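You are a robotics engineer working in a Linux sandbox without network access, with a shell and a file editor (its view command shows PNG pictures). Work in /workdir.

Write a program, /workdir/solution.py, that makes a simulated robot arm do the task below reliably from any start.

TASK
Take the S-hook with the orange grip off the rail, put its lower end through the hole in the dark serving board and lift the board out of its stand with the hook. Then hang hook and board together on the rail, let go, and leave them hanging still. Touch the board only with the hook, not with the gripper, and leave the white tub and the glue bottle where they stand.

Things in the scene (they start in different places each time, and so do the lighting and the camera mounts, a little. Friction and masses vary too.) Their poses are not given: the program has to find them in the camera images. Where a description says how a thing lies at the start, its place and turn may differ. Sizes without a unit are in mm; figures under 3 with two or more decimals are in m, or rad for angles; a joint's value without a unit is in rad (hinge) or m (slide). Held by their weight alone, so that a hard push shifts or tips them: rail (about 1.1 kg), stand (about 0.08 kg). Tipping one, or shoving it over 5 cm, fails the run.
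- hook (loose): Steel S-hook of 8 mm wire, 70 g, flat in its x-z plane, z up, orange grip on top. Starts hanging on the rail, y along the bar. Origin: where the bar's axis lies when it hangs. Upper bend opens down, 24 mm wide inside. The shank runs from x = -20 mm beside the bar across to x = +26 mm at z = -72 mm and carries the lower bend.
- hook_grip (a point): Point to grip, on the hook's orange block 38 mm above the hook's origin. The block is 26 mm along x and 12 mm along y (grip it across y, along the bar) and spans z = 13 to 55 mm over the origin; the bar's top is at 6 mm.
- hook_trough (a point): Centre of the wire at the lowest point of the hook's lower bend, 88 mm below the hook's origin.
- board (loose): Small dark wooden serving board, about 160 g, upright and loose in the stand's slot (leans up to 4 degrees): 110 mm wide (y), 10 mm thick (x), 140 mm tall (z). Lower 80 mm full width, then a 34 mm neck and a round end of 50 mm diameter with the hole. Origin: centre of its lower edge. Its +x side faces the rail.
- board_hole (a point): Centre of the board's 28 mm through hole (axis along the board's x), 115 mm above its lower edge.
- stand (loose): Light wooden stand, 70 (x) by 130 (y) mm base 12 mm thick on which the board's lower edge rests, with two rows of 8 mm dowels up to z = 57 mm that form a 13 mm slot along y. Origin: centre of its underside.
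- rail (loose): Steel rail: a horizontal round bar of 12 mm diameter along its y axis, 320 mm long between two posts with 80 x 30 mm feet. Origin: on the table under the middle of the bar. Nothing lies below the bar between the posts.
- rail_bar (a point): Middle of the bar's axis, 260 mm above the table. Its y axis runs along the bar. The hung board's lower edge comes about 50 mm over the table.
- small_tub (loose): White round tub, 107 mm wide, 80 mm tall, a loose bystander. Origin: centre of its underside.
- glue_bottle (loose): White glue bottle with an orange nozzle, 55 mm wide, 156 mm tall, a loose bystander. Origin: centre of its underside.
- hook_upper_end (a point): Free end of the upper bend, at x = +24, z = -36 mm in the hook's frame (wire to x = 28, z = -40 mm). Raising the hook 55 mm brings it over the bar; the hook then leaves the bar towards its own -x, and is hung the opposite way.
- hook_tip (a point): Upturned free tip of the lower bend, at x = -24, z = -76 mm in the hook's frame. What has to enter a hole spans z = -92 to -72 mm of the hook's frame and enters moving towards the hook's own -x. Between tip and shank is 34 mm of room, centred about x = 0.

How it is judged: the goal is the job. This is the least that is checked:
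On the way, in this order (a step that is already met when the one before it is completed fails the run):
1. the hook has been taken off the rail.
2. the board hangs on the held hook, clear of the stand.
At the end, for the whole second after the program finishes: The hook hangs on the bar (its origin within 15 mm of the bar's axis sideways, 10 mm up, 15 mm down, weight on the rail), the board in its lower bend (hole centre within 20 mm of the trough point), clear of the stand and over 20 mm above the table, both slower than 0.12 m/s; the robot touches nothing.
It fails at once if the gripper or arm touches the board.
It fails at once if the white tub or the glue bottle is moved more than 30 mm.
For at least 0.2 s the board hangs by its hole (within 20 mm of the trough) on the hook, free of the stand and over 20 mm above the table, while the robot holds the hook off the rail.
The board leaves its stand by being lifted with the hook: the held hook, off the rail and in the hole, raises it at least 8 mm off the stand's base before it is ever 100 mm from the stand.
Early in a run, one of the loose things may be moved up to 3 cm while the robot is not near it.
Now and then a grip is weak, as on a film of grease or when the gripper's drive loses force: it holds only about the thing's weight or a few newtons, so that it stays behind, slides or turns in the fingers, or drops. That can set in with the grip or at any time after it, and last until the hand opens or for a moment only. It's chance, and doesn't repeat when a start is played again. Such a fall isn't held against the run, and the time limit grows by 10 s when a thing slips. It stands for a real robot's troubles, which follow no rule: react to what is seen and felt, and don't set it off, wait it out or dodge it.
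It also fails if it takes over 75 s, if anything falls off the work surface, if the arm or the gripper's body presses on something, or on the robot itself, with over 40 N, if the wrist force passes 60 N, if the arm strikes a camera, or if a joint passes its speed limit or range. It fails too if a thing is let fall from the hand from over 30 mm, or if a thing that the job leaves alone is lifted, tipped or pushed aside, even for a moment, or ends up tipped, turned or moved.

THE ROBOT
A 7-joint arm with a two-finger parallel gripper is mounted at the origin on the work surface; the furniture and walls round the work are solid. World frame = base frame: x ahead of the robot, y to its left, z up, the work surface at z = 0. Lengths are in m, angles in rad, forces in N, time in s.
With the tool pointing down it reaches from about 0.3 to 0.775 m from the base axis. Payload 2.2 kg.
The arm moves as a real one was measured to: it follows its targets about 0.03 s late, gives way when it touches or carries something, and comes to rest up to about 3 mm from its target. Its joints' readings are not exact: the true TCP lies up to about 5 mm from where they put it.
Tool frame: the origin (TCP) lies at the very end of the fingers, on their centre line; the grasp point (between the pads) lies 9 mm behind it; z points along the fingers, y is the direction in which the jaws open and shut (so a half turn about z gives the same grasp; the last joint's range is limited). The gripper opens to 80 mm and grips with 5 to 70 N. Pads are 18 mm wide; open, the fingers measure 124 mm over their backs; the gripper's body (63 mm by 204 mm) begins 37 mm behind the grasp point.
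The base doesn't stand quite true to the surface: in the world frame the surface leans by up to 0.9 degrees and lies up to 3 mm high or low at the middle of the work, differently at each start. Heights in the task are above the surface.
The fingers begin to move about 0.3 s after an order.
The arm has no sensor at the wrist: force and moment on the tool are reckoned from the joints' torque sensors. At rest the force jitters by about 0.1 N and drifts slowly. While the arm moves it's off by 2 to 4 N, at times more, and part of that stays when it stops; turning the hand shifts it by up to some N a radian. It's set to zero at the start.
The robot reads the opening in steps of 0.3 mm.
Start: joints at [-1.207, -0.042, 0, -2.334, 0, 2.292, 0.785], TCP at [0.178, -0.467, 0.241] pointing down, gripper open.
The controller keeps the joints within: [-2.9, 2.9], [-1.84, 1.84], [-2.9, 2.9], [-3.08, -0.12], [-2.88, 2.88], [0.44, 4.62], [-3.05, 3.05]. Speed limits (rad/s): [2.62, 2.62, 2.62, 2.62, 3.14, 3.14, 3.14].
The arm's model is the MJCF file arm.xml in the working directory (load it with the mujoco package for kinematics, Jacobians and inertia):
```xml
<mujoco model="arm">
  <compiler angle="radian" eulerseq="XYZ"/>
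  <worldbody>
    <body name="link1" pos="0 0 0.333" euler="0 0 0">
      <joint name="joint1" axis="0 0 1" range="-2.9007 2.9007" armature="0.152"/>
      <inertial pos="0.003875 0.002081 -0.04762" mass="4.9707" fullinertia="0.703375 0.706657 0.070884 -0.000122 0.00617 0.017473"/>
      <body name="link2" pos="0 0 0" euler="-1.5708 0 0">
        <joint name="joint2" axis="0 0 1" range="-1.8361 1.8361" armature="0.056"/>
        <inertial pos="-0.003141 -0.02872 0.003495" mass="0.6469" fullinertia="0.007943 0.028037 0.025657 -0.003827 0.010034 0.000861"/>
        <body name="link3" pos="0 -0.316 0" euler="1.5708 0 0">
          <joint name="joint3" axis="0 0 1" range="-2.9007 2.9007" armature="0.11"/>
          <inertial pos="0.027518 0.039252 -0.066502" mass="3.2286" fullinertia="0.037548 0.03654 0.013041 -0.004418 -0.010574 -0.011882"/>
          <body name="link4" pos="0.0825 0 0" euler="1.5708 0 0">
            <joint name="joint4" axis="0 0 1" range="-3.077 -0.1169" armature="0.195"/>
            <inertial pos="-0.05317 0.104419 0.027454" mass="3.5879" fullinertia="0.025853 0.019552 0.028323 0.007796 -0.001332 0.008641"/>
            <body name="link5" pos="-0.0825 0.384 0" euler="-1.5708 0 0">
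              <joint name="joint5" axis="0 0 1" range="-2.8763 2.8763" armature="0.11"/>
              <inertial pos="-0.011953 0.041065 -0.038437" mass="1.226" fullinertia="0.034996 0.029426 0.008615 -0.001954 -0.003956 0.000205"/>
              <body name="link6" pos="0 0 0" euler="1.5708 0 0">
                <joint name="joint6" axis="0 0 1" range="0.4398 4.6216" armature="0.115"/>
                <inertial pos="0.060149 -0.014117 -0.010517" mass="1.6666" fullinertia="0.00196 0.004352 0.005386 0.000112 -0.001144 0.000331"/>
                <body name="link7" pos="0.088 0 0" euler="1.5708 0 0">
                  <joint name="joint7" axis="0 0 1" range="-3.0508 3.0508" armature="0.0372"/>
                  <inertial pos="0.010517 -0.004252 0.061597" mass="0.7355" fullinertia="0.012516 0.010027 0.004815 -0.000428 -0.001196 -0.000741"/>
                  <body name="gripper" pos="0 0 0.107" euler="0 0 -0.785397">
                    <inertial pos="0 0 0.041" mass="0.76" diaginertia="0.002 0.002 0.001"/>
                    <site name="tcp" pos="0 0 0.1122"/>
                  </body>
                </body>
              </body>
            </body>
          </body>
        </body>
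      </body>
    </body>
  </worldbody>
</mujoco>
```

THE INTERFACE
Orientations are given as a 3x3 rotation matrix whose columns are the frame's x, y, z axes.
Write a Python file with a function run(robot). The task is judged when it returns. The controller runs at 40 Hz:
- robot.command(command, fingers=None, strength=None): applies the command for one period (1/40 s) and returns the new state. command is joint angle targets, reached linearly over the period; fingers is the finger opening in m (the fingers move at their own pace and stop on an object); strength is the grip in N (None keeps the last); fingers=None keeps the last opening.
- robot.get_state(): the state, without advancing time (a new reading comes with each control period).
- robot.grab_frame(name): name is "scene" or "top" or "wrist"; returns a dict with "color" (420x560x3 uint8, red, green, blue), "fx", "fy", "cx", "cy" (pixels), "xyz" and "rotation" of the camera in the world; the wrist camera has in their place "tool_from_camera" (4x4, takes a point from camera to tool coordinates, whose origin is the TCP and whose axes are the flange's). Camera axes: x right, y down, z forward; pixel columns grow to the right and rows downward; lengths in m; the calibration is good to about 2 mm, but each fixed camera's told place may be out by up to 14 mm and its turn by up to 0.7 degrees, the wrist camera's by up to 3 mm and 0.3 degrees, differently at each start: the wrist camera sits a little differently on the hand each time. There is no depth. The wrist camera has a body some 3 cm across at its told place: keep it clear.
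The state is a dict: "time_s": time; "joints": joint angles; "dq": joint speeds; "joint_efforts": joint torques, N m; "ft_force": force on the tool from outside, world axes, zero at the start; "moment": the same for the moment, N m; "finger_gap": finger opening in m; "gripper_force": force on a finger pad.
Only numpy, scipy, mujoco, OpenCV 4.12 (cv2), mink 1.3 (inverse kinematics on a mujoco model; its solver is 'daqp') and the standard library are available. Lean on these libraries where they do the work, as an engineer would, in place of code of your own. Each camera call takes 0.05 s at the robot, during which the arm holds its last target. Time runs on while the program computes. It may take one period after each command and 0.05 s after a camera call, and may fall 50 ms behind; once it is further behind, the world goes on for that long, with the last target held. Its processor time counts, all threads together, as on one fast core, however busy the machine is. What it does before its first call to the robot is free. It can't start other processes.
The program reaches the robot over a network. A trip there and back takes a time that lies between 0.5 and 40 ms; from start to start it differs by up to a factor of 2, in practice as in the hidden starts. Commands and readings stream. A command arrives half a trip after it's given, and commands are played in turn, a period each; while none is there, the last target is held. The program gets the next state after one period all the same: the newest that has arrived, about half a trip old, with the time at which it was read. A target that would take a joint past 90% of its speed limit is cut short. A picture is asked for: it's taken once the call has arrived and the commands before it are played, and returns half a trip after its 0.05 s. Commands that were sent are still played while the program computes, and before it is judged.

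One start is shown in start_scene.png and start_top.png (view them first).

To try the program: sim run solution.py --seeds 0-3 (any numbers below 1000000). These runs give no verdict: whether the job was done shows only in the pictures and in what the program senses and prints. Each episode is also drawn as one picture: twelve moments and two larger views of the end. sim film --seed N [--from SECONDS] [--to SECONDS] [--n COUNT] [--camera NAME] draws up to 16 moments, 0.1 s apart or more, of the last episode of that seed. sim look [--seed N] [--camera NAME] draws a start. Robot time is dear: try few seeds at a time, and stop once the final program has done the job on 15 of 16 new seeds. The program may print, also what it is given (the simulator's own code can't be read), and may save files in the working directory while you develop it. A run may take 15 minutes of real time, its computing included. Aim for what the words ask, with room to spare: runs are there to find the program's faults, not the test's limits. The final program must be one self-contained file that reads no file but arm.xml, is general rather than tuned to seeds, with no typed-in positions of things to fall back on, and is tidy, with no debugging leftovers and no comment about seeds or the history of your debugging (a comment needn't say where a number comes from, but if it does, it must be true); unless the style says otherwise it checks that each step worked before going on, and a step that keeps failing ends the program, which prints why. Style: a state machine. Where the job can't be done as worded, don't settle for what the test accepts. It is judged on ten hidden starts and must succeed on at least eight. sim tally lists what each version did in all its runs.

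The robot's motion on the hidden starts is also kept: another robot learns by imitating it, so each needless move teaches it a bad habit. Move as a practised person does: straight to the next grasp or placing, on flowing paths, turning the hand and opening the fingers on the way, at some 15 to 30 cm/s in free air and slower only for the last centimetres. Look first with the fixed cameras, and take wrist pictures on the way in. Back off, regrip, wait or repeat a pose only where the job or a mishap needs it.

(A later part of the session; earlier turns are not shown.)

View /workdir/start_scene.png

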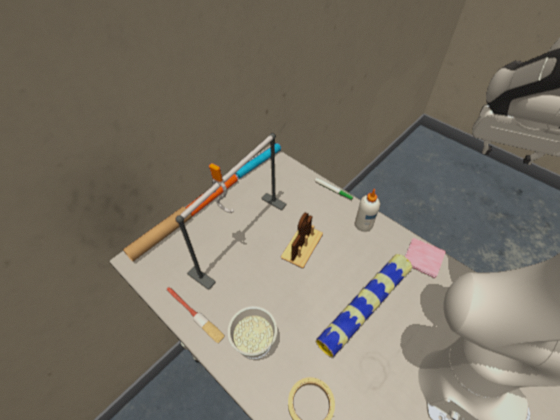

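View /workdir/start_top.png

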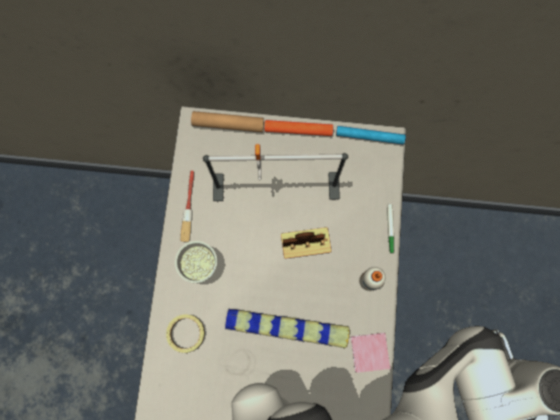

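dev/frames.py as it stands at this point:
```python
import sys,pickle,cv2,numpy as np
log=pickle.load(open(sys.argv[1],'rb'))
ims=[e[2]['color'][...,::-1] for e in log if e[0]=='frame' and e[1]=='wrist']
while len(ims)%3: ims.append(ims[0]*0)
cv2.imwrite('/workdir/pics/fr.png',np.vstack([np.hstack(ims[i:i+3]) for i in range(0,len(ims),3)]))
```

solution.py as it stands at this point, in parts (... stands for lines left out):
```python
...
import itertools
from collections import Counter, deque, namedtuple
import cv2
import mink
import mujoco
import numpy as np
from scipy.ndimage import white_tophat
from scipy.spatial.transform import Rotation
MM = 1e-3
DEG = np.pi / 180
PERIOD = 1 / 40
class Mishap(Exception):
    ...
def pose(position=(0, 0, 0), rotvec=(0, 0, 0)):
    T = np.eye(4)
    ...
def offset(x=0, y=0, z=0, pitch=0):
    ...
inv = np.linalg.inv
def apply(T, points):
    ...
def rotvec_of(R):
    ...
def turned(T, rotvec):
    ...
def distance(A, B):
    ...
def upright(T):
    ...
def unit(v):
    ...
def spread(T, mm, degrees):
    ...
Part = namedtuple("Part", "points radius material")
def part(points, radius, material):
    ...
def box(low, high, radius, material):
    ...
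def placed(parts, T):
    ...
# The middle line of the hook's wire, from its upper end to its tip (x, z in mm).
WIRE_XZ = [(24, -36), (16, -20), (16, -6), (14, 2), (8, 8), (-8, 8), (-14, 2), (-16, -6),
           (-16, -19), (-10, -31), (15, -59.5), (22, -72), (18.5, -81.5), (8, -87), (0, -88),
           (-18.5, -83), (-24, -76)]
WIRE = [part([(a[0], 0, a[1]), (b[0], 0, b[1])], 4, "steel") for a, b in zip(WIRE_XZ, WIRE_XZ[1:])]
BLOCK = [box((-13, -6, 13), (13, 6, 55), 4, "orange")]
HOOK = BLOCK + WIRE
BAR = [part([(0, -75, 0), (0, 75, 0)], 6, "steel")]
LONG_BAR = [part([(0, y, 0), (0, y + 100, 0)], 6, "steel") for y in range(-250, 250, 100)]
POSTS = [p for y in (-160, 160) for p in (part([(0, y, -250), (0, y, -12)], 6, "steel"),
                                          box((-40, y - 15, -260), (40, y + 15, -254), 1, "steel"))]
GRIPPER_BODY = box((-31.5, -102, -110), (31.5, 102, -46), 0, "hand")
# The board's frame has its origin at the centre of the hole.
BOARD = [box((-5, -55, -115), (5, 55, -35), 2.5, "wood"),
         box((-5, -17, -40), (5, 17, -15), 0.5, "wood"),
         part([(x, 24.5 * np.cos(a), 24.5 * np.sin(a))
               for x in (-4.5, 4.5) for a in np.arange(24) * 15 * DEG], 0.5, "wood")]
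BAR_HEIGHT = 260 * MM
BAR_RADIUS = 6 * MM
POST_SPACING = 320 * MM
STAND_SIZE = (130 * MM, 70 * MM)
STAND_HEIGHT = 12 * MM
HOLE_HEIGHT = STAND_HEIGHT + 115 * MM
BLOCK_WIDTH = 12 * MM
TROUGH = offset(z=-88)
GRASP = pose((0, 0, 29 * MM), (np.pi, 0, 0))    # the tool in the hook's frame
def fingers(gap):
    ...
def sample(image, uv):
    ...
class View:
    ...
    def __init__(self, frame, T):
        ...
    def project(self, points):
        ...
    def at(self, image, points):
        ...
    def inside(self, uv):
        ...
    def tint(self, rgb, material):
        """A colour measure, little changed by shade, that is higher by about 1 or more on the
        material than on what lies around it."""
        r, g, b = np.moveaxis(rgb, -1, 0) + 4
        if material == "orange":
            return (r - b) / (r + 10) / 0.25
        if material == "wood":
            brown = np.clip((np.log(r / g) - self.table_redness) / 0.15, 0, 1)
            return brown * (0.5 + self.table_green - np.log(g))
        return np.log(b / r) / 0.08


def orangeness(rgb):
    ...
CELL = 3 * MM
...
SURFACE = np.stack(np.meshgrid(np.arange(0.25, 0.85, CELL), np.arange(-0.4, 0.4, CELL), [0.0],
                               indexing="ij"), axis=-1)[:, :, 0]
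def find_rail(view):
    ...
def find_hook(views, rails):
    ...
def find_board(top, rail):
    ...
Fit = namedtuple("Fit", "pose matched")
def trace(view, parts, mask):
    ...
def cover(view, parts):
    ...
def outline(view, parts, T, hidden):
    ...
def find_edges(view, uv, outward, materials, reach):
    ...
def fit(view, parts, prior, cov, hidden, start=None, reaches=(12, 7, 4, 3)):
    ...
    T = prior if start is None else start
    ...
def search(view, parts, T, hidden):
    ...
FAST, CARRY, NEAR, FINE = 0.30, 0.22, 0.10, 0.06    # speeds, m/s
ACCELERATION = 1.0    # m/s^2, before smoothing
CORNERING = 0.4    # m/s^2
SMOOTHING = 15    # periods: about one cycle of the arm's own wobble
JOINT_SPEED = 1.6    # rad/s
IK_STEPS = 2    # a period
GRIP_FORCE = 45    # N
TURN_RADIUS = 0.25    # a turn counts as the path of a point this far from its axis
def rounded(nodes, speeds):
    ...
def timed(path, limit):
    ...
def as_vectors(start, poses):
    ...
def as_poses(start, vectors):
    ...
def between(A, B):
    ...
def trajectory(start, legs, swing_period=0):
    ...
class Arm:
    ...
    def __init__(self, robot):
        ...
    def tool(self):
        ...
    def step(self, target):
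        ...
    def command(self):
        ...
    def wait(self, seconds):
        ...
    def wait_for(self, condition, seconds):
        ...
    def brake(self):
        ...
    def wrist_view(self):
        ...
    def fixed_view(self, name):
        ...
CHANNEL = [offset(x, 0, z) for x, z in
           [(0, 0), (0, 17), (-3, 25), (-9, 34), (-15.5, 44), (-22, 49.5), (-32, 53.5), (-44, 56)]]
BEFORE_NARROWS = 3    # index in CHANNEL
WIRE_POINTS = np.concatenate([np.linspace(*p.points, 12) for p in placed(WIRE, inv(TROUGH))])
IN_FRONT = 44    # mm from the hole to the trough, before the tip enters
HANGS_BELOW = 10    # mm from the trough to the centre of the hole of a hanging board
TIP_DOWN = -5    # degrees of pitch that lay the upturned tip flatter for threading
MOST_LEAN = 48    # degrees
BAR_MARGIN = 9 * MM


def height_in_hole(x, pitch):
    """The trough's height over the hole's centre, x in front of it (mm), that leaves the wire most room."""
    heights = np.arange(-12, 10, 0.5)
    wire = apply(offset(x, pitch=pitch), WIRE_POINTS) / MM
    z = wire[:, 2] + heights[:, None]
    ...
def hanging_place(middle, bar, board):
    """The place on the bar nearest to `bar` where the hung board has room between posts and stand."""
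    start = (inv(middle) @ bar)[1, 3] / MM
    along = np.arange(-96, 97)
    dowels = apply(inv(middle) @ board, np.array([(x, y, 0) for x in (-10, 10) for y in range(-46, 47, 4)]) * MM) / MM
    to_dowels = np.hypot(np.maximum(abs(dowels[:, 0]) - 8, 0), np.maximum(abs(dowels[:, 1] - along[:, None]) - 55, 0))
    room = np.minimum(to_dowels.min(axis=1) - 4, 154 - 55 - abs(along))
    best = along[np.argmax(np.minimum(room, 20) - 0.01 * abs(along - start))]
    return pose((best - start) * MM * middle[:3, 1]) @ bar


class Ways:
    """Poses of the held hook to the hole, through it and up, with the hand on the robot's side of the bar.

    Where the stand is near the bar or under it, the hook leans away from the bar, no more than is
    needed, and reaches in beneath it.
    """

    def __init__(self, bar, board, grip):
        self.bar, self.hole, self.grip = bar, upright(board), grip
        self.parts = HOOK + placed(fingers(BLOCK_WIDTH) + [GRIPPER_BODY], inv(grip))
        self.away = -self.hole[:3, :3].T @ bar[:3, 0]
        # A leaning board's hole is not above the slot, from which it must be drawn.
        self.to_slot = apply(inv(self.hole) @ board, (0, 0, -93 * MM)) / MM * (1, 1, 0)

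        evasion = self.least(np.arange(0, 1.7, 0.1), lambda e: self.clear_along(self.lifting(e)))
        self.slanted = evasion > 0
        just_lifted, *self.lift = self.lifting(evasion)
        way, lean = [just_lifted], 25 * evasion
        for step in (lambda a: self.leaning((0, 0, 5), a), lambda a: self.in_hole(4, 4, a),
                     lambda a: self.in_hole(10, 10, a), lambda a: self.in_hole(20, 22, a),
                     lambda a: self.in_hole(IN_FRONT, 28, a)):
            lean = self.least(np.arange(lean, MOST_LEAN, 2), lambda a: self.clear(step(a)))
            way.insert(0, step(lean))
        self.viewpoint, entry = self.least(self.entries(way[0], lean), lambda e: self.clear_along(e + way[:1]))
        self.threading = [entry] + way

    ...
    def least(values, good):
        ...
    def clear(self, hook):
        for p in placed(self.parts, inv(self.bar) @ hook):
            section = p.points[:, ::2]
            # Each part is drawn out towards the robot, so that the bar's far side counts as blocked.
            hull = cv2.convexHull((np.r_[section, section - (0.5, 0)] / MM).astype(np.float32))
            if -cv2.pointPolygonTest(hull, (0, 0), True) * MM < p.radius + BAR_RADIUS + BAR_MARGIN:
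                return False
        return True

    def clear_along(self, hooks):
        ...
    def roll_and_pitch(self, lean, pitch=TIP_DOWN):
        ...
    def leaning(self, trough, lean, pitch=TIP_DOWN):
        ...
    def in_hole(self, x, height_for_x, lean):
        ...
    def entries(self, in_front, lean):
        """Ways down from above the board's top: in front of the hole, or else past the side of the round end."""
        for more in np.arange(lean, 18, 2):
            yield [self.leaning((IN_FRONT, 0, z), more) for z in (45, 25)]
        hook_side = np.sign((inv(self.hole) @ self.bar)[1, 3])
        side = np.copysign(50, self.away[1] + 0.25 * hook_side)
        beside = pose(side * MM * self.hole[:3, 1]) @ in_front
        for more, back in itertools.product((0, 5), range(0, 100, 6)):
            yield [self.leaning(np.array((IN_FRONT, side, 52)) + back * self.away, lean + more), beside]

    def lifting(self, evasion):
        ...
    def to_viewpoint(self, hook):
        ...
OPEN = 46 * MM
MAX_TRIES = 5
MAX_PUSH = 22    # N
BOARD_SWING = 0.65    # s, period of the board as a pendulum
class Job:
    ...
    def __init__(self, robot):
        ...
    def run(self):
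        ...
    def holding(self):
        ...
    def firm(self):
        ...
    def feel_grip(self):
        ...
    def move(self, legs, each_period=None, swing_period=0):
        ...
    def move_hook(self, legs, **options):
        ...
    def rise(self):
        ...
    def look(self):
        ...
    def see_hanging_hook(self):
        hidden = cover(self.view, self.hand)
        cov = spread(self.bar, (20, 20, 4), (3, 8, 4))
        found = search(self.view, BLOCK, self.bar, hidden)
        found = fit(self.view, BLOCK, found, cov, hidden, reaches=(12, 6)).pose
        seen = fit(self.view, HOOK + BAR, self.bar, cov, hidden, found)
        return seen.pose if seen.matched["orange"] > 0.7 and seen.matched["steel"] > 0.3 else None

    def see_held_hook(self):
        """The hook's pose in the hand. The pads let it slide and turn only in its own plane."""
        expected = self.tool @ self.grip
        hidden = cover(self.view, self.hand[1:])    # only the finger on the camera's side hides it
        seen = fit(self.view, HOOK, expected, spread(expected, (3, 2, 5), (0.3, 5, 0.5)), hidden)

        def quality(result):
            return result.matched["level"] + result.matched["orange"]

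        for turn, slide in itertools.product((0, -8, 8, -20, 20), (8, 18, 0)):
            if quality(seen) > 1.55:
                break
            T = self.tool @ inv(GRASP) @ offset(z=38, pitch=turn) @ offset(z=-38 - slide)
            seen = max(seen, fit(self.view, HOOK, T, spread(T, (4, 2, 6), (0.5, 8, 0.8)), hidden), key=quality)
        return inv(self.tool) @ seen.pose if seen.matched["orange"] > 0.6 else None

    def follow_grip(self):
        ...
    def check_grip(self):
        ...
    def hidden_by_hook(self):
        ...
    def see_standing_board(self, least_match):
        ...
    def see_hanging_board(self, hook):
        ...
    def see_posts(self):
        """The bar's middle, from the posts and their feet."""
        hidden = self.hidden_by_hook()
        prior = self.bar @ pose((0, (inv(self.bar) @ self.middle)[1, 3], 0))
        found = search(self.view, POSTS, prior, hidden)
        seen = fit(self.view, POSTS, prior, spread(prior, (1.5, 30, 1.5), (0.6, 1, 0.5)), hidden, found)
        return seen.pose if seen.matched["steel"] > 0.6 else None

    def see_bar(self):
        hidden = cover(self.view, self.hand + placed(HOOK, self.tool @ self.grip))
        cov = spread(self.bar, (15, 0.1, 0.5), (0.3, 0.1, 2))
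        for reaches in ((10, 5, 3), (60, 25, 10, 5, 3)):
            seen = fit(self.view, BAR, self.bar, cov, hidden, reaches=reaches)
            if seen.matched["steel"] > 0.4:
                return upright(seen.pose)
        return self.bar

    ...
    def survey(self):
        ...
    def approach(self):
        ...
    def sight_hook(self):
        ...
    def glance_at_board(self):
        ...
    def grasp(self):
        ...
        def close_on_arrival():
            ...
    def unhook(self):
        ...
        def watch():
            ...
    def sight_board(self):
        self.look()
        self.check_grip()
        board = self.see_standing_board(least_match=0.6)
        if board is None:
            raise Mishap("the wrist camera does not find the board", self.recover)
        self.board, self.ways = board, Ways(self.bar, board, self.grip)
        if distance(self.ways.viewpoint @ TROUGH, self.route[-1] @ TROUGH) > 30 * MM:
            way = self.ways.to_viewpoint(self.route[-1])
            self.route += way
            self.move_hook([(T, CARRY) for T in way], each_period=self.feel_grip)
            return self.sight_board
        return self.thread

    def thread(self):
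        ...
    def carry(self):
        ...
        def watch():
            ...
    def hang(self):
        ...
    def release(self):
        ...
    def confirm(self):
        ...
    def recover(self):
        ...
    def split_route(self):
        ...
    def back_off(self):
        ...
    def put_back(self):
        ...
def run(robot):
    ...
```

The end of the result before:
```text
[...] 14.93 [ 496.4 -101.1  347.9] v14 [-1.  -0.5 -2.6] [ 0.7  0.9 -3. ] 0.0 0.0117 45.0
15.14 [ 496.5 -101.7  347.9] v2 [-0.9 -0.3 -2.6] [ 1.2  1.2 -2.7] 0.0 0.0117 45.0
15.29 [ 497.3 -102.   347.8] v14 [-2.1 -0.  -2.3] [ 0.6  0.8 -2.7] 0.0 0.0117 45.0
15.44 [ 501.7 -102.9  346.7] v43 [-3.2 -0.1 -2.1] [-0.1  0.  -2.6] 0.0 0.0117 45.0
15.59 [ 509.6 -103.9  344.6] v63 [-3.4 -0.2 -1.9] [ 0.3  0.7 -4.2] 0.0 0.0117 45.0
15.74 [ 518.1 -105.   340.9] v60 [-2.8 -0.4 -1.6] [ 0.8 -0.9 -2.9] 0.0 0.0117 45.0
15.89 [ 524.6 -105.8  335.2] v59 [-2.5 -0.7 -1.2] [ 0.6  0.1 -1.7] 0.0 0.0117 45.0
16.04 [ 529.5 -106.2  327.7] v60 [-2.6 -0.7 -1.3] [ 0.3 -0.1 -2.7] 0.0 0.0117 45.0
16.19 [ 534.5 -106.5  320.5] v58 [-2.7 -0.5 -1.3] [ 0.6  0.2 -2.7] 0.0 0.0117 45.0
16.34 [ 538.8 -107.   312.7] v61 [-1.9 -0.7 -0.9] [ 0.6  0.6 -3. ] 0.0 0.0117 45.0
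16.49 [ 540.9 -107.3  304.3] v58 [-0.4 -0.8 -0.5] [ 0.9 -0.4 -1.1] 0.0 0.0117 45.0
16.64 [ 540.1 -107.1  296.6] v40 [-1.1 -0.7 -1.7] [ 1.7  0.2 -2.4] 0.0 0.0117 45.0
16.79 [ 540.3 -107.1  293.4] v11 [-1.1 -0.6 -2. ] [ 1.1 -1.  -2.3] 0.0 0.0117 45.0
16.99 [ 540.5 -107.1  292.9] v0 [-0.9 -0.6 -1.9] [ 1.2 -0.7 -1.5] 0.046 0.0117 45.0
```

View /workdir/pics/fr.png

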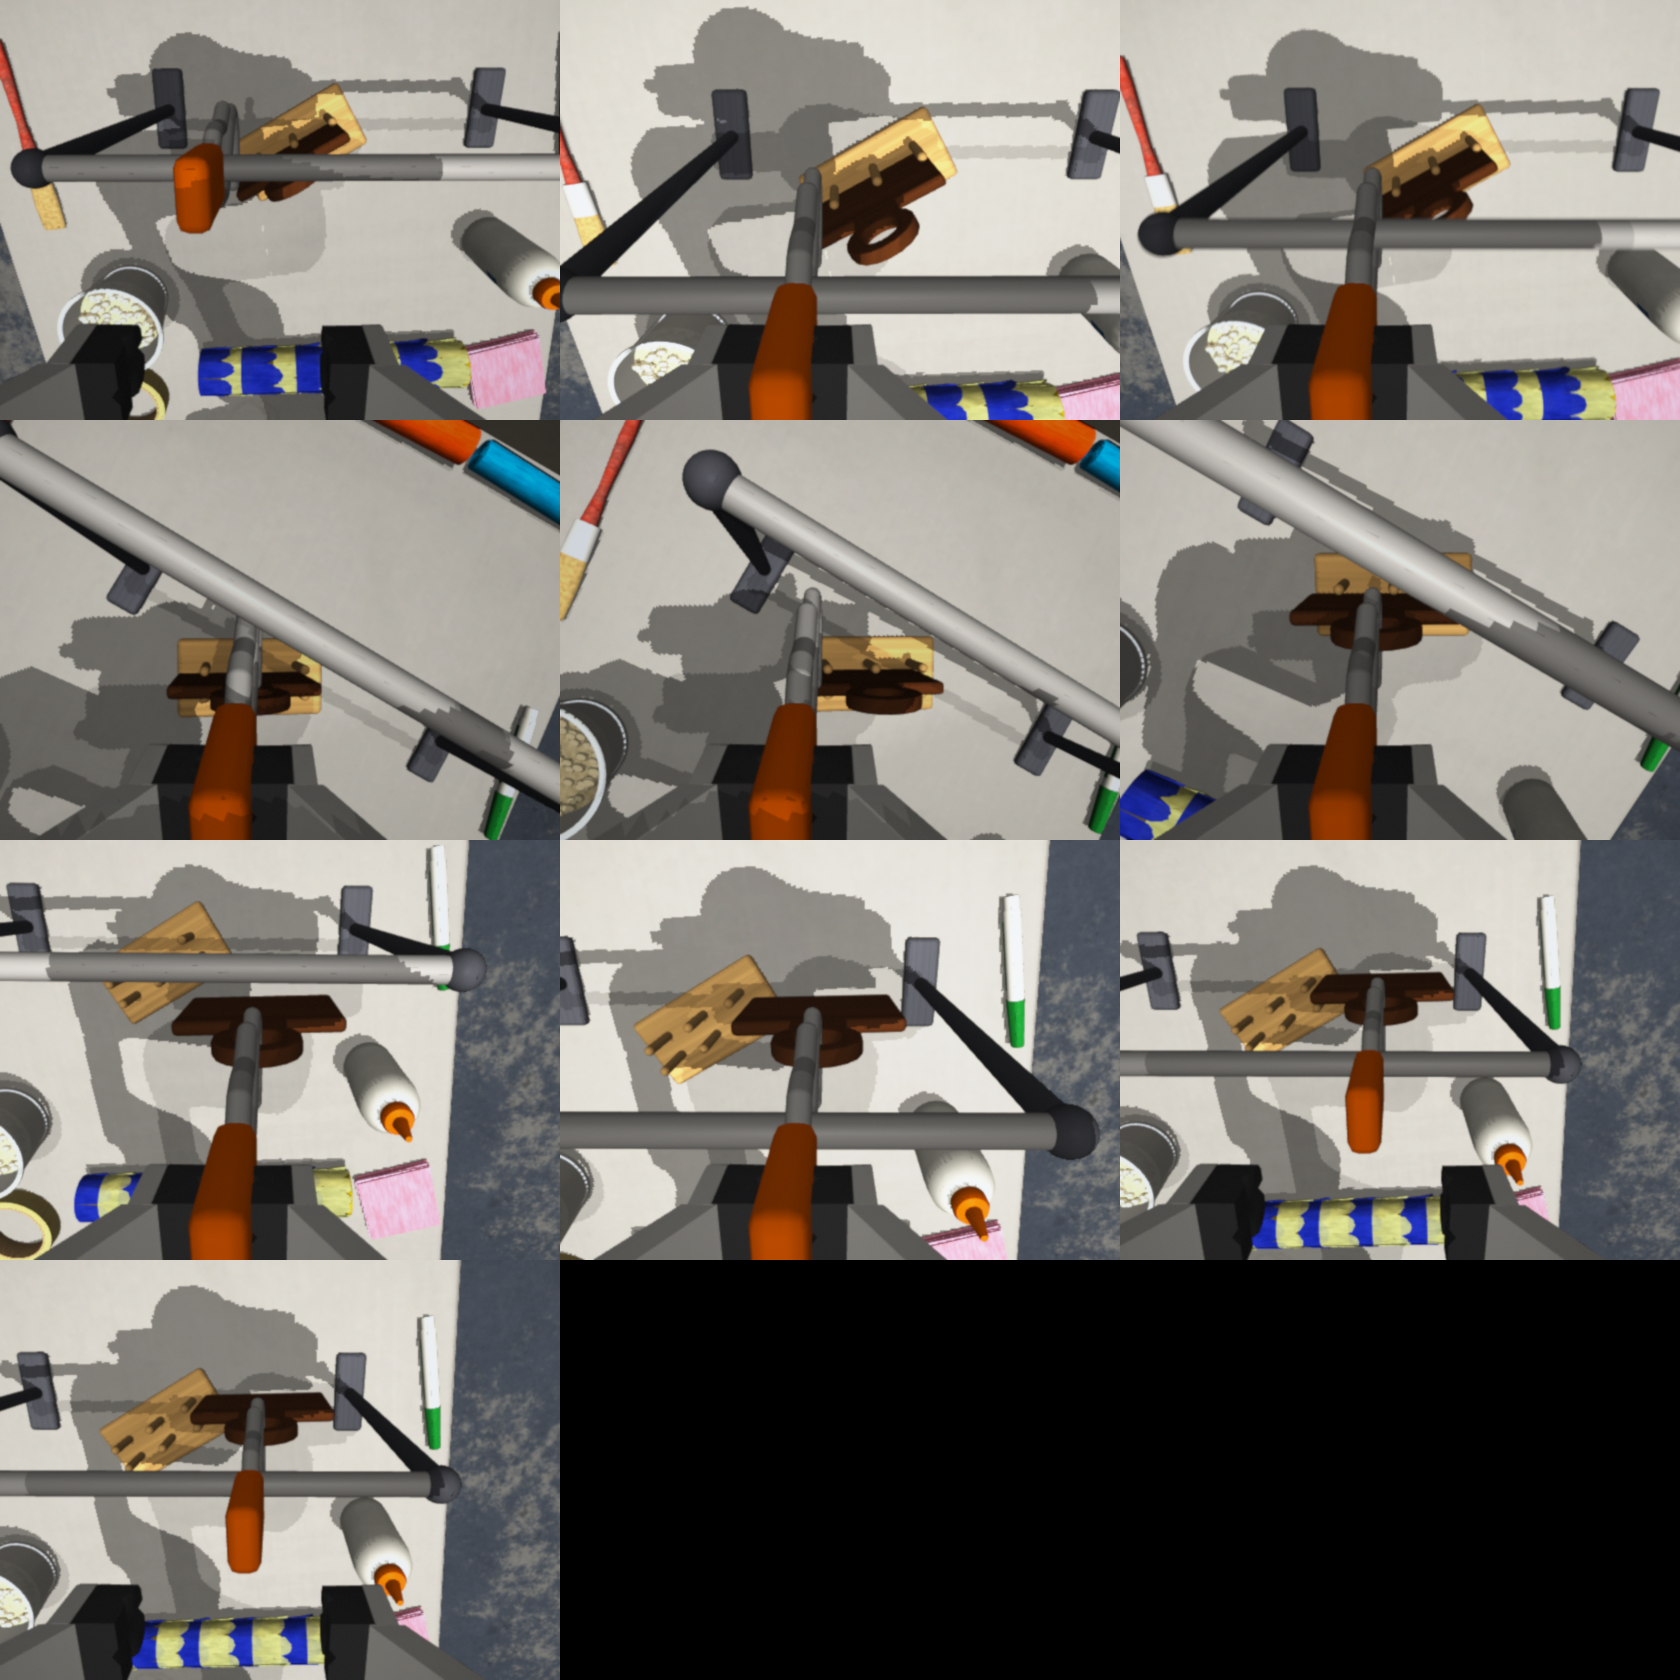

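```bash
cd /workdir && cat dev/t6.py | head -40; ls data/old data/inj
```

```text
import sys,pickle,glob,numpy as np,mujoco
sys.path.insert(0,'/workdir'); import solution as S
from solution import *
np.set_printoptions(precision=1,suppress=True,linewidth=170)
m=mujoco.MjModel.from_xml_path('/workdir/arm.xml'); d=mujoco.MjData(m)
def fk(q):
    d.qpos[:]=q; mujoco.mj_kinematics(m,d); T=pose(d.site_xpos[0]); T[:3,:3]=d.site_xmat[0].reshape(3,3); return T
def views(p):
    log=pickle.load(open(p,'rb')); out=[]
    for e,n in zip(log,log[1:]):
        if e[0]=='frame' and e[1]=='wrist': T=fk(n[1]['joints']); out.append((View(e[2],T@e[2]['tool_from_camera']),T,n[1]['finger_gap']))
    return out
def loc(F,T): D=inv(F)@T; return np.r_[D[:3,3]*1e3,rotvec_of(D)/DEG]
if __name__=='__main__':
  for p in sorted(glob.glob('data/run_*')):
    V=views(p); print(p)
    v,T,g=V[1]; hid=cover(v,placed(fingers(g)[1:],T)); H=fit(v,HOOK,T@inv(GRASP),spread(3,3),hid).pose; F=upright(H); grip=inv(T)@H
    for k in (0,1,5,6,7):
        v,T,g=V[k]; Hk=H if k<2 else T@grip if k<7 else F
        hid=cover(v,placed(fingers(g)[1:],T)); f=fit(v,HOOK,Hk,spread(3,3),hid)
        b=fit(v,BAR,F,spread((3,.1,.01),(.3,.1,1)),cover(v,placed(fingers(g),T)+placed(HOOK,f.pose)))
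        b2=fit(v,BAR,F,spread((3,.1,3),(.3,.1,1)),cover(v,placed(fingers(g),T)+placed(HOOK,f.pose)))
        print(' ',k,'hook',loc(F,f.pose),'bar',loc(F,b.pose)[[0,5]],loc(F,b2.pose)[[0,2]],b.matched)
data/inj:
run_17006_1908.pkl
run_17048_1941.pkl

data/old:
run_16004_1387.pkl
run_16115_1472.pkl
run_16118_1475.pkl
run_16118_1478.pkl
run_16121_1470.pkl
run_16165_1505.pkl
run_16171_1508.pkl
```

```bash
cd /workdir && cat > dev/steel.py <<'E'
import sys; sys.path.insert(0,'dev')
from t6 import *
t0=View.tint
runs=[(p,views(p)) for p in sorted(glob.glob('data/old/run_*')+glob.glob('data/run_*'))]
def evaluate(label):
    print(label); A=[]
    for p,V in runs:
        held=[x for x in V if abs(x[2]-.012)<.002]
        # keep the last unbroken stretch of holding
        idx=[i for i,x in enumerate(V) if abs(x[2]-.012)<.002]; e=idx[-1]; b=e
        while b-1 in idx: b-=1
        held=V[b:e+1]; G=[];M=[]
        for v,T,g in held:
            H=T@inv(GRASP); hid=cover(v,placed(fingers(g)[1:],T)); f=fit(v,HOOK,H,spread(H,(3,2,5),(.3,5,.5)),hid); G.append(loc(inv(GRASP)@TROUGH,inv(T)@f.pose@TROUGH)); M.append((f.matched['steel'],f.matched['level']))
        G=np.array(G); v,T,g=held[0]; H=T@inv(GRASP); H=fit(v,HOOK,H,spread(H,(3,2,5),(.3,5,.5)),cover(v,placed(fingers(g)[1:],T))).pose; F=upright(H)
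        bf=fit(v,BAR,F,spread(F,(15,.1,.5),(.3,.1,2)),cover(v,placed(fingers(g),T)+placed(HOOK,H)),reaches=(10,5,3))
        A.append(np.r_[np.ptp(G[:,[0,2]],axis=0),np.mean(M,0)*100,bf.matched['steel']*100,loc(F,bf.pose)[[0,5]]])
        print('  ',p[-14:],len(held),A[-1])
    print('   median',np.median(A,0),'mean',np.mean(A,0))
evaluate('base')
for k in (1.5,3):
    def tint(self,rgb,m,k=k):
        t=t0(self,rgb,m)
        return t-k*np.log(rgb[...,1]+4) if m=='steel' else t
    View.tint=tint; evaluate(k)
E
python dev/steel.py
```

```text
base
   16004_1387.pkl 6 [ 0.9  1.  76.6 96.6 93.   0.5 -0.1]
   16115_1472.pkl 6 [ 0.9  0.4 70.5 94.4 93.   0.4  0.5]
   16118_1475.pkl 6 [ 1.3  0.5 71.4 94.4 93.   0.4 -0.1]
   16118_1478.pkl 6 [ 0.4  0.6 75.5 91.7 73.8  0.3  0.3]
   16121_1470.pkl 6 [ 0.4  0.6 75.6 96.7 88.4  0.3 -0.3]
   16165_1505.pkl 6 [ 0.7  0.8 76.2 89.9 93.   0.3 -0.3]
   16171_1508.pkl 6 [ 0.5  0.5 65.3 96.6 90.7  0.3 -0.4]
   16585_1642.pkl 6 [ 0.9  0.7 79.7 98.9 92.9  0.4  0.1]
   16587_1643.pkl 6 [ 0.4  0.4 67.6 94.4 76.7  0.3 -0. ]
   16639_1693.pkl 6 [ 0.6  1.6 73.8 97.8 90.5  0.2 -0.2]
   16710_1736.pkl 6 [ 1.   0.6 66.  93.2 90.2  0.4  0.3]
   16772_1755.pkl 6 [ 0.9  0.2 66.2 86.9 80.   0.3 -0.3]
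   17165_2014.pkl 6 [ 0.9  0.7 69.6 96.6 81.   0.3  0.2]
   17187_2015.pkl 6 [ 0.2  0.4 63.2 82.2 93.   0.4  0.1]
   17377_2159.pkl 6 [ 0.5  0.4 69.3 93.3 81.   0.2  0.4]
   17379_2160.pkl 6 [ 0.3  0.3 70.1 98.8 90.7  0.3 -0.4]
   17381_2158.pkl 6 [ 1.3  0.8 52.6 83.3 79.1  0.2  0.1]
   17457_2259.pkl 6 [ 0.4  0.4 67.2 96.6 94.   0.3 -0.7]
   18203_2896.pkl 7 [ 3.4  0.4 44.  77.5  9.5 -0.7 -0.7]
   median [ 0.7  0.5 69.6 94.4 90.5  0.3 -0.1] mean [ 0.8  0.6 68.4 92.6 83.3  0.3 -0.1]
1.5
   16004_1387.pkl 6 [ 0.9  1.  75.2 96.7 93.   0.5 -0.1]
   16115_1472.pkl 6 [ 5.   0.2 68.8 90.  93.   0.4  0.5]
   16118_1475.pkl 6 [ 1.8  0.2 71.1 90.  93.  -0.2 -0.2]
   16118_1478.pkl 6 [ 0.3  0.4 75.7 90.9 88.1  0.3  0.3]
   16121_1470.pkl 6 [ 0.8  0.7 75.6 97.7 88.4  0.3 -0.3]
   16165_1505.pkl 6 [ 0.6  0.8 76.4 89.9 93.   0.3 -0.2]
   16171_1508.pkl 6 [ 0.5  0.6 65.7 94.3 90.7  0.2 -0.3]
   16585_1642.pkl 6 [ 1.1  0.7 79.7 97.7 92.9  0.4  0.1]
   16587_1643.pkl 6 [ 0.4  0.4 66.2 92.1 72.1  0.3  0. ]
   16639_1693.pkl 6 [ 0.7  1.6 73.3 97.8 92.9  0.2 -0.2]
   16710_1736.pkl 6 [ 1.1  0.4 68.2 93.2 90.2  0.4  0.3]
   16772_1755.pkl 6 [ 0.9  0.3 67.3 86.9 84.   0.3 -0.3]
   17165_2014.pkl 6 [ 0.8  0.6 69.6 95.5 83.3  0.2  0.2]
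   17187_2015.pkl 6 [ 0.3  0.4 64.3 84.4 93.   0.4  0.1]
   17377_2159.pkl 6 [ 0.5  0.4 71.9 93.3 83.3  0.2  0.4]
   17379_2160.pkl 6 [ 0.3  0.4 72.8 98.8 90.7  0.3 -0.4]
   17381_2158.pkl 6 [ 1.2  1.  65.8 84.5 90.7  0.2  0.2]
   17457_2259.pkl 6 [ 0.5  0.4 67.3 92.1 94.   0.3 -0.7]
   18203_2896.pkl 7 [ 5.   0.3 66.2 87.6 85.7  0.1  0.3]
   median [ 0.8  0.4 69.6 92.1 90.7  0.3  0. ] mean [ 1.2  0.6 70.6 92.3 89.1  0.3 -0. ]
3
   16004_1387.pkl 6 [ 1.8  1.1 71.3 83.3 93.   0.8 -0.2]
   16115_1472.pkl 6 [ 4.5  0.5 69.1 90.  93.   0.4  0.5]
   16118_1475.pkl 6 [ 2.4  0.2 70.6 90.  90.7 -0.3 -0.1]
   16118_1478.pkl 6 [ 0.4  0.4 75.7 90.6 90.5  0.3  0.4]
   16121_1470.pkl 6 [ 1.   0.6 75.8 95.6 88.4  0.3 -0.3]
   16165_1505.pkl 6 [ 0.8  0.8 76.3 87.6 93.   0.3 -0.3]
   16171_1508.pkl 6 [ 0.5  0.6 67.2 94.3 93.   0.3 -0.5]
   16585_1642.pkl 6 [ 1.4  0.9 80.1 96.7 92.9  0.3  0.1]
   16587_1643.pkl 6 [ 0.3  0.2 63.5 93.3 71.4  0.3 -0. ]
   16639_1693.pkl 6 [ 0.7  1.5 74.1 96.7 90.5  0.2 -0.2]
   16710_1736.pkl 6 [ 1.1  0.4 65.6 91.  88.2  0.4  0.2]
   16772_1755.pkl 6 [ 0.9  0.3 69.5 90.5 85.7  0.3 -0.3]
   17165_2014.pkl 6 [ 0.8  0.5 69.6 94.6 83.3  0.2  0.2]
   17187_2015.pkl 6 [ 0.2  0.4 65.  83.3 93.   0.4  0.1]
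   17377_2159.pkl 6 [ 0.5  0.4 72.3 94.4 83.3  0.2  0.4]
   17379_2160.pkl 6 [ 0.4  0.5 72.1 96.5 90.7  0.3 -0.4]
   17381_2158.pkl 6 [ 0.9  0.9 68.5 82.1 90.7  0.2  0.2]
   17457_2259.pkl 6 [ 0.6  0.7 67.6 87.6 94.   0.3 -0.7]
   18203_2896.pkl 7 [ 5.   0.4 67.5 89.5 88.1  0.1  0.3]
   median [ 0.8  0.5 69.6 90.6 90.7  0.3 -0. ] mean [ 1.3  0.6 70.6 90.9 89.1  0.3 -0. ]
```

```bash
cd /workdir && cat > dev/steel2.py <<'E'
import sys; sys.path.insert(0,'dev')
from t6 import *
t0=View.tint; rows=[]
for p in ('data/old/run_16115_1472.pkl','data/run_18203_2896.pkl','data/old/run_16118_1475.pkl'):
  V=[x for x in views(p) if abs(x[2]-.012)<.002]
  for k in (0,1.5):
    View.tint=lambda self,rgb,m: t0(self,rgb,m)-(k*np.log(rgb[...,1]+4) if m=='steel' else 0)
    row=[]
    for v,T,g in V:
        H=T@inv(GRASP); hid=cover(v,placed(fingers(g)[1:],T)); f=fit(v,HOOK,H,spread(H,(3,2,5),(.3,5,.5)),hid); G=loc(inv(GRASP)@TROUGH,inv(T)@f.pose@TROUGH)
        im=cv2.resize(v.rgb[130:330,190:300,::-1].astype(np.uint8),None,fx=2,fy=2,interpolation=cv2.INTER_CUBIC)
        for u in v.project(outline(v,HOOK,f.pose,hid)[0]): cv2.circle(im,tuple(((u-(190,130)+.5)*2).astype(int)),1,(0,255,0),-1)
        cv2.putText(im,f'{G[0]:.1f} {G[2]:.1f}',(2,15),0,.5,(255,0,0),2); row.append(im)
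    while len(row)<7: row.append(im*0)
    rows.append(np.hstack(row))
cv2.imwrite('pics/fr.png',np.vstack(rows[1:4]+rows[5:]))
E
python dev/steel2.py
```

View /workdir/pics/fr.png

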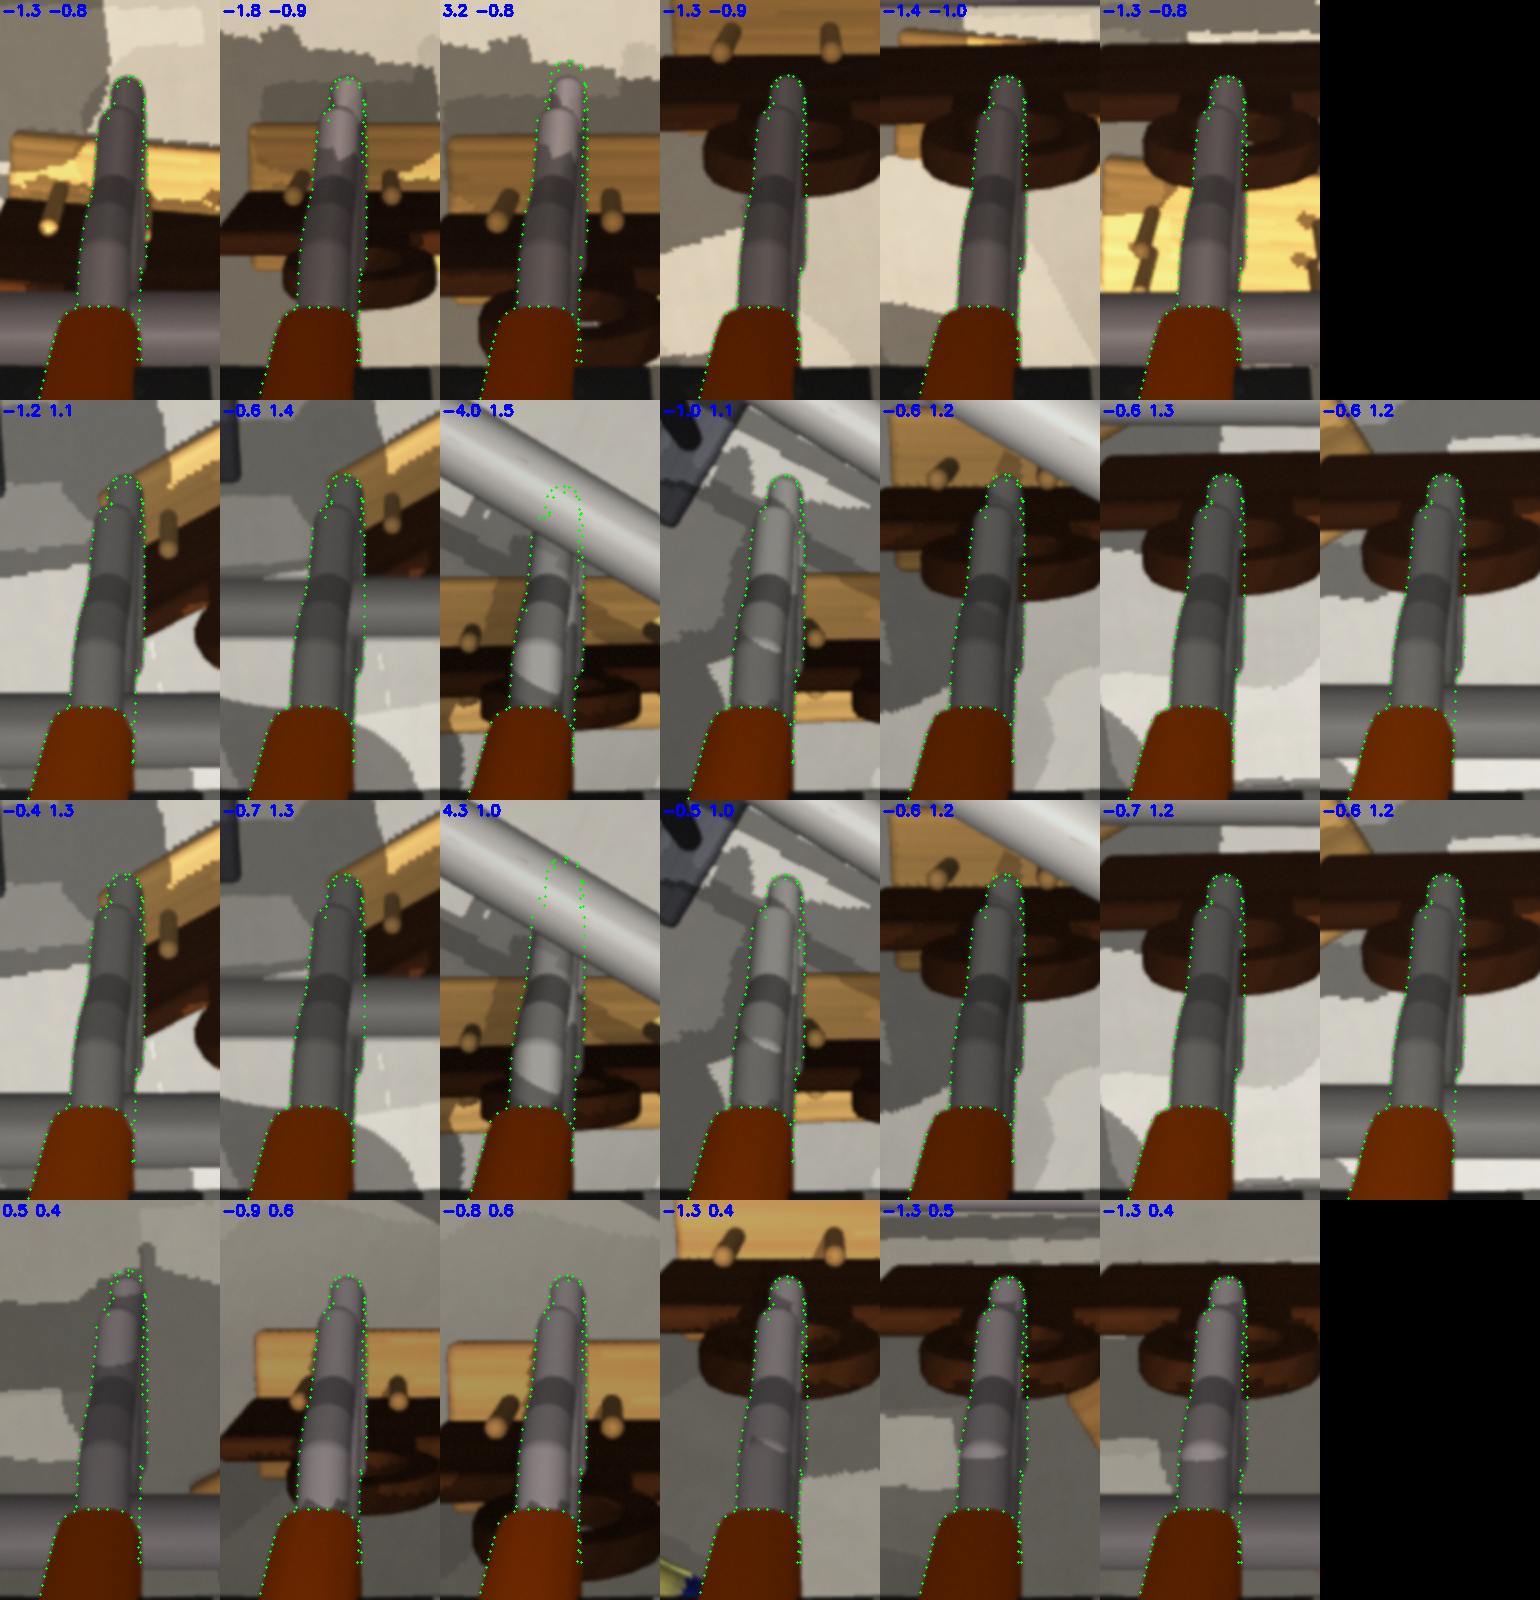

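```bash
cd /workdir && python - <<'E'
s=open('solution.py').read()
def rep(a,b,n=1):
    global s
    assert s.count(a)==n,(a,s.count(a)); s=s.replace(a,b)
rep('''BAR = [part([(0, -75, 0), (0, 75, 0)], 6, "steel")]
LONG_BAR = [part([(0, y, 0), (0, y + 100, 0)], 6, "steel") for y in range(-250, 250, 100)]
POSTS = [p for y in (-160, 160) for p in (part([(0, y, -250), (0, y, -12)], 6, "steel"),
                                          box((-40, y - 15, -260), (40, y + 15, -254), 1, "steel"))]''',
'''BAR = [part([(0, -75, 0), (0, 75, 0)], 6, "rail")]
LONG_BAR = [part([(0, y, 0), (0, y + 100, 0)], 6, "rail") for y in range(-250, 250, 100)]
POSTS = [p for y in (-160, 160) for p in (part([(0, y, -250), (0, y, -12)], 6, "rail"),
                                          box((-40, y - 15, -260), (40, y + 15, -254), 1, "rail"))]''')
rep('''        return np.log(b / r) / 0.08
''','''        bluish = np.log(b / r) / 0.08
        return bluish - 1.5 * np.log(g) if material == "rail" else bluish
''')
rep('''seen.matched["orange"] > 0.7 and seen.matched["steel"] > 0.3''','''seen.matched["orange"] > 0.7 and seen.matched["rail"] > 0.3''')
rep('''if seen.matched["steel"] > 0.6 else''','''if seen.matched["rail"] > 0.6 else''')
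rep('''if seen.matched["steel"] > 0.4:''','''if seen.matched["rail"] > 0.4:''')
rep('''        hidden = cover(self.view, self.hand[1:])    # only the finger on the camera's side hides it
        seen = fit(self.view, HOOK, expected, spread(expected, (3, 2, 5), (0.3, 5, 0.5)), hidden)

        def quality(result):
            return result.matched["level"] + result.matched["orange"]

''','''        below_bar = expected[2, 3] < self.bar[2, 3] - 10 * MM
        # Of the fingers, only the one on the camera's side hides it.
        hidden = cover(self.view, self.hand[1:] + (placed(LONG_BAR, self.bar) if below_bar else []))

        def quality(result):
            return result.matched["level"] + result.matched["orange"]

        cov = spread(expected, (3, 2, 5), (0.3, 5, 0.5))
        close, wide = (fit(self.view, HOOK, expected, cov, hidden, reaches=r) for r in ((3, 3), (12, 7, 4, 3)))
        seen = wide if quality(wide) > quality(close) + 0.05 else close
''')
rep('''BAR_MARGIN = 9 * MM
''','')
rep('''    needed, and reaches in beneath it.
    """

    def __init__(self, bar, board, grip):
        self.bar, self.hole, self.grip = bar, upright(board), grip
''','''    needed, and reaches in beneath it. A second plan keeps to the viewpoint of the `earlier` one if it can.
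    """

    def __init__(self, bar, board, grip, earlier=None):
        self.bar, self.hole, self.grip = bar, upright(board), grip
        self.margin = (10 if earlier is None else 8) * MM
''')
rep('BAR_RADIUS + BAR_MARGIN','BAR_RADIUS + self.margin')
rep('''        self.viewpoint, entry = self.least(self.entries(way[0], lean), lambda e: self.clear_along(e + way[:1]))
''','''        entries = self.entries(way[0], lean)
        if earlier is not None:
            entries = sorted(entries, key=lambda e: distance(e[0] @ TROUGH, earlier.viewpoint @ TROUGH) > 15 * MM)
        self.viewpoint, entry = self.least(entries, lambda e: self.clear_along(e + way[:1]))
''')
rep('''        side = np.copysign(50, self.away[1] + 0.25 * hook_side)
        beside = pose(side * MM * self.hole[:3, 1]) @ in_front
        for more, back in itertools.product((0, 5), range(0, 100, 6)):
            yield [self.leaning(np.array((IN_FRONT, side, 52)) + back * self.away, lean + more), beside]
''','''        better = np.copysign(50, self.away[1] + 0.25 * hook_side)
        for side, more, back in itertools.product((better, -better), (0, 5), range(0, 100, 6)):
            yield [self.leaning(np.array((IN_FRONT, side, 52)) + back * self.away, lean + more),
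                   pose(side * MM * self.hole[:3, 1]) @ in_front]
''')
rep('Ways(self.bar, board, self.grip)','Ways(self.bar, board, self.grip, self.ways)')
open('solution.py','w').write(s)
E
cat > dev/held.py <<'E'
import sys; sys.path.insert(0,'dev')
from t6 import *
import time
def job(V,k):
    j=Job.__new__(Job); j.view,j.tool,g=V[k]; j.hand=placed(fingers(g),j.tool); j.grip=None; return j
def fixed(p):
    out=[]
    for e in pickle.load(open(p,'rb')):
        if e[0]=='frame' and e[1]!='wrist': T=pose(e[2]['xyz']); T[:3,:3]=e[2]['rotation']; out.append(View(e[2],T))
    return out[:2]
for p in sorted(glob.glob('data/old/run_*')+glob.glob('data/run_*')):
    V=views(p); F=fixed(p); j=job(V,0); rails=[find_rail(v) for v in F]; j.middle,j.bar=find_hook(F,rails); j.board=find_board(F[0],rails[0]); m0=j.middle
    H=j.hook=j.see_hanging_hook(); j.bar=upright(H); m=j.see_posts()
    idx=[i for i,x in enumerate(V) if abs(x[2]-.012)<.002]; e=idx[-1]; b=e
    while b-1 in idx: b-=1
    jj=job(V,b-1); jj.bar=j.bar; H=jj.see_hanging_hook(); grip=inv(V[b][1])@H; out=[]; pert=[]
    for k in range(b,e+1):
        jj=job(V,k); jj.bar=j.bar; jj.grip=grip; g=jj.see_held_hook()
        if k==b: grip=g; out.append(loc(inv(GRASP)@TROUGH,g@TROUGH)[[0,2]])
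        else: out.append(loc(grip@TROUGH,g@TROUGH)[[0,2]])
        for turn,slide in ((1.5,0),(-1.5,0),(3,0),(-3,0),(0,-3),(0,-6)):
            jj.grip=grip@offset(z=38,pitch=turn)@offset(z=-38-slide); g=jj.see_held_hook(); pert.append(distance(g@TROUGH,grip@TROUGH)*1e3)
    print(p[-14:],'posts',None if m is None else loc(j.bar,m)[[0,2,3,5]],'first',out[0],'dev',abs(np.array(out[1:])).max(0),'perturbed',np.reshape(pert,(-1,6)).max(0))
E
python dev/held.py
```

```text
16004_1387.pkl posts [ 0.2  2.3  0.2 -0. ] first [-1.  -0.7] dev [0.7 0.6] perturbed [1.2 0.8 1.2 0.8 1.1 1. ]
16115_1472.pkl posts [0.4 2.5 0.5 0. ] first [-1.4 -1. ] dev [0.9 0.5] perturbed [1.3 1.  1.4 1.  1.1 0.9]
16118_1475.pkl posts [ 0.6  3.4  0.2 -0.1] first [-2.2  0.1] dev [1.2 0.3] perturbed [1.2 1.3 1.2 1.5 1.5 1.9]
16118_1478.pkl posts [ 0.1  2.2  0.4 -0. ] first [0.1 2. ] dev [0.4 1. ] perturbed [1.2 0.9 1.9 0.8 1.2 0.4]
16121_1470.pkl posts [-0.1  2.1  0.3  0.1] first [-0.6 -0.9] dev [0.3 0.4] perturbed [0.6 0.7 0.7 1.  0.9 1.2]
16165_1505.pkl posts [-0.1  2.3  0.2 -0.1] first [-0.6  0.6] dev [0.5 0.8] perturbed [1.4 0.7 1.5 1.  1.  0.7]
16171_1508.pkl posts [ 0.2  2.7 -0.3 -0. ] first [-1.2 -1.1] dev [0.4 0.3] perturbed [0.6 0.6 0.7 0.8 1.  1.3]
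16585_1642.pkl posts [-0.   2.4  0.6 -0. ] first [-1.   0.3] dev [0.6 0.7] perturbed [1.1 0.8 1.2 0.7 1.6 0.6]
16587_1643.pkl posts [ 0.   3.  -0.2 -0.1] first [-0.7 -0.2] dev [0.4 0.2] perturbed [0.8 0.4 0.7 0.6 0.8 1.3]
16639_1693.pkl posts [-0.1  2.9  0.3 -0.1] first [-0.7  0.5] dev [0.7 1.6] perturbed [1.6 1.7 2.2 1.4 1.5 1.2]
16710_1736.pkl posts [ 0.1  2.6 -0.  -0.1] first [-1.4 -2.3] dev [0.6 0.6] perturbed [0.8 1.  0.6 1.2 1.8 1.7]
16772_1755.pkl posts [ 0.4  2.7 -0.2 -0. ] first [ 0.1 -0.7] dev [0.8 0.5] perturbed [0.6 0.9 5.2 1.  1.  1.4]
17165_2014.pkl posts [ 0.8  4.1  0.6 -0.1] first [-0.3 -0.6] dev [0.3 0.5] perturbed [0.9 0.8 1.3 0.9 0.7 1.5]
17187_2015.pkl posts [ 1.1  3.9  0.4 -0. ] first [-2.3  0.6] dev [0.2 0.4] perturbed [0.4 0.7 0.3 0.8 1.1 1.2]
17377_2159.pkl posts [ 0.6  3.3  0.5 -0. ] first [-0.9  0.4] dev [0.4 0.6] perturbed [0.6 0.8 0.5 1.1 1.  1.5]
17379_2160.pkl posts [-0.4  2.9 -0.1 -0.1] first [-0.4  0.3] dev [0.2 0.5] perturbed [0.4 0.7 0.3 0.8 0.6 1.3]
17381_2158.pkl posts [ 0.5  3.3  0.4 -0. ] first [-0.6  2.5] dev [1.5 0.9] perturbed [1.6 1.4 1.6 1.1 1.4 1.6]
17457_2259.pkl posts [ 0.5  3.  -0.5  0. ] first [-0.1  1.5] dev [0.3 0.4] perturbed [0.5 0.7 0.4 1.2 0.8 1.3]
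18203_2896.pkl posts [ 0.1  3.5 -0.1 -0. ] first [-0.5  0.8] dev [3.2 0.6] perturbed [3.7 1.2 5.  0.7 3.4 3.5]
```

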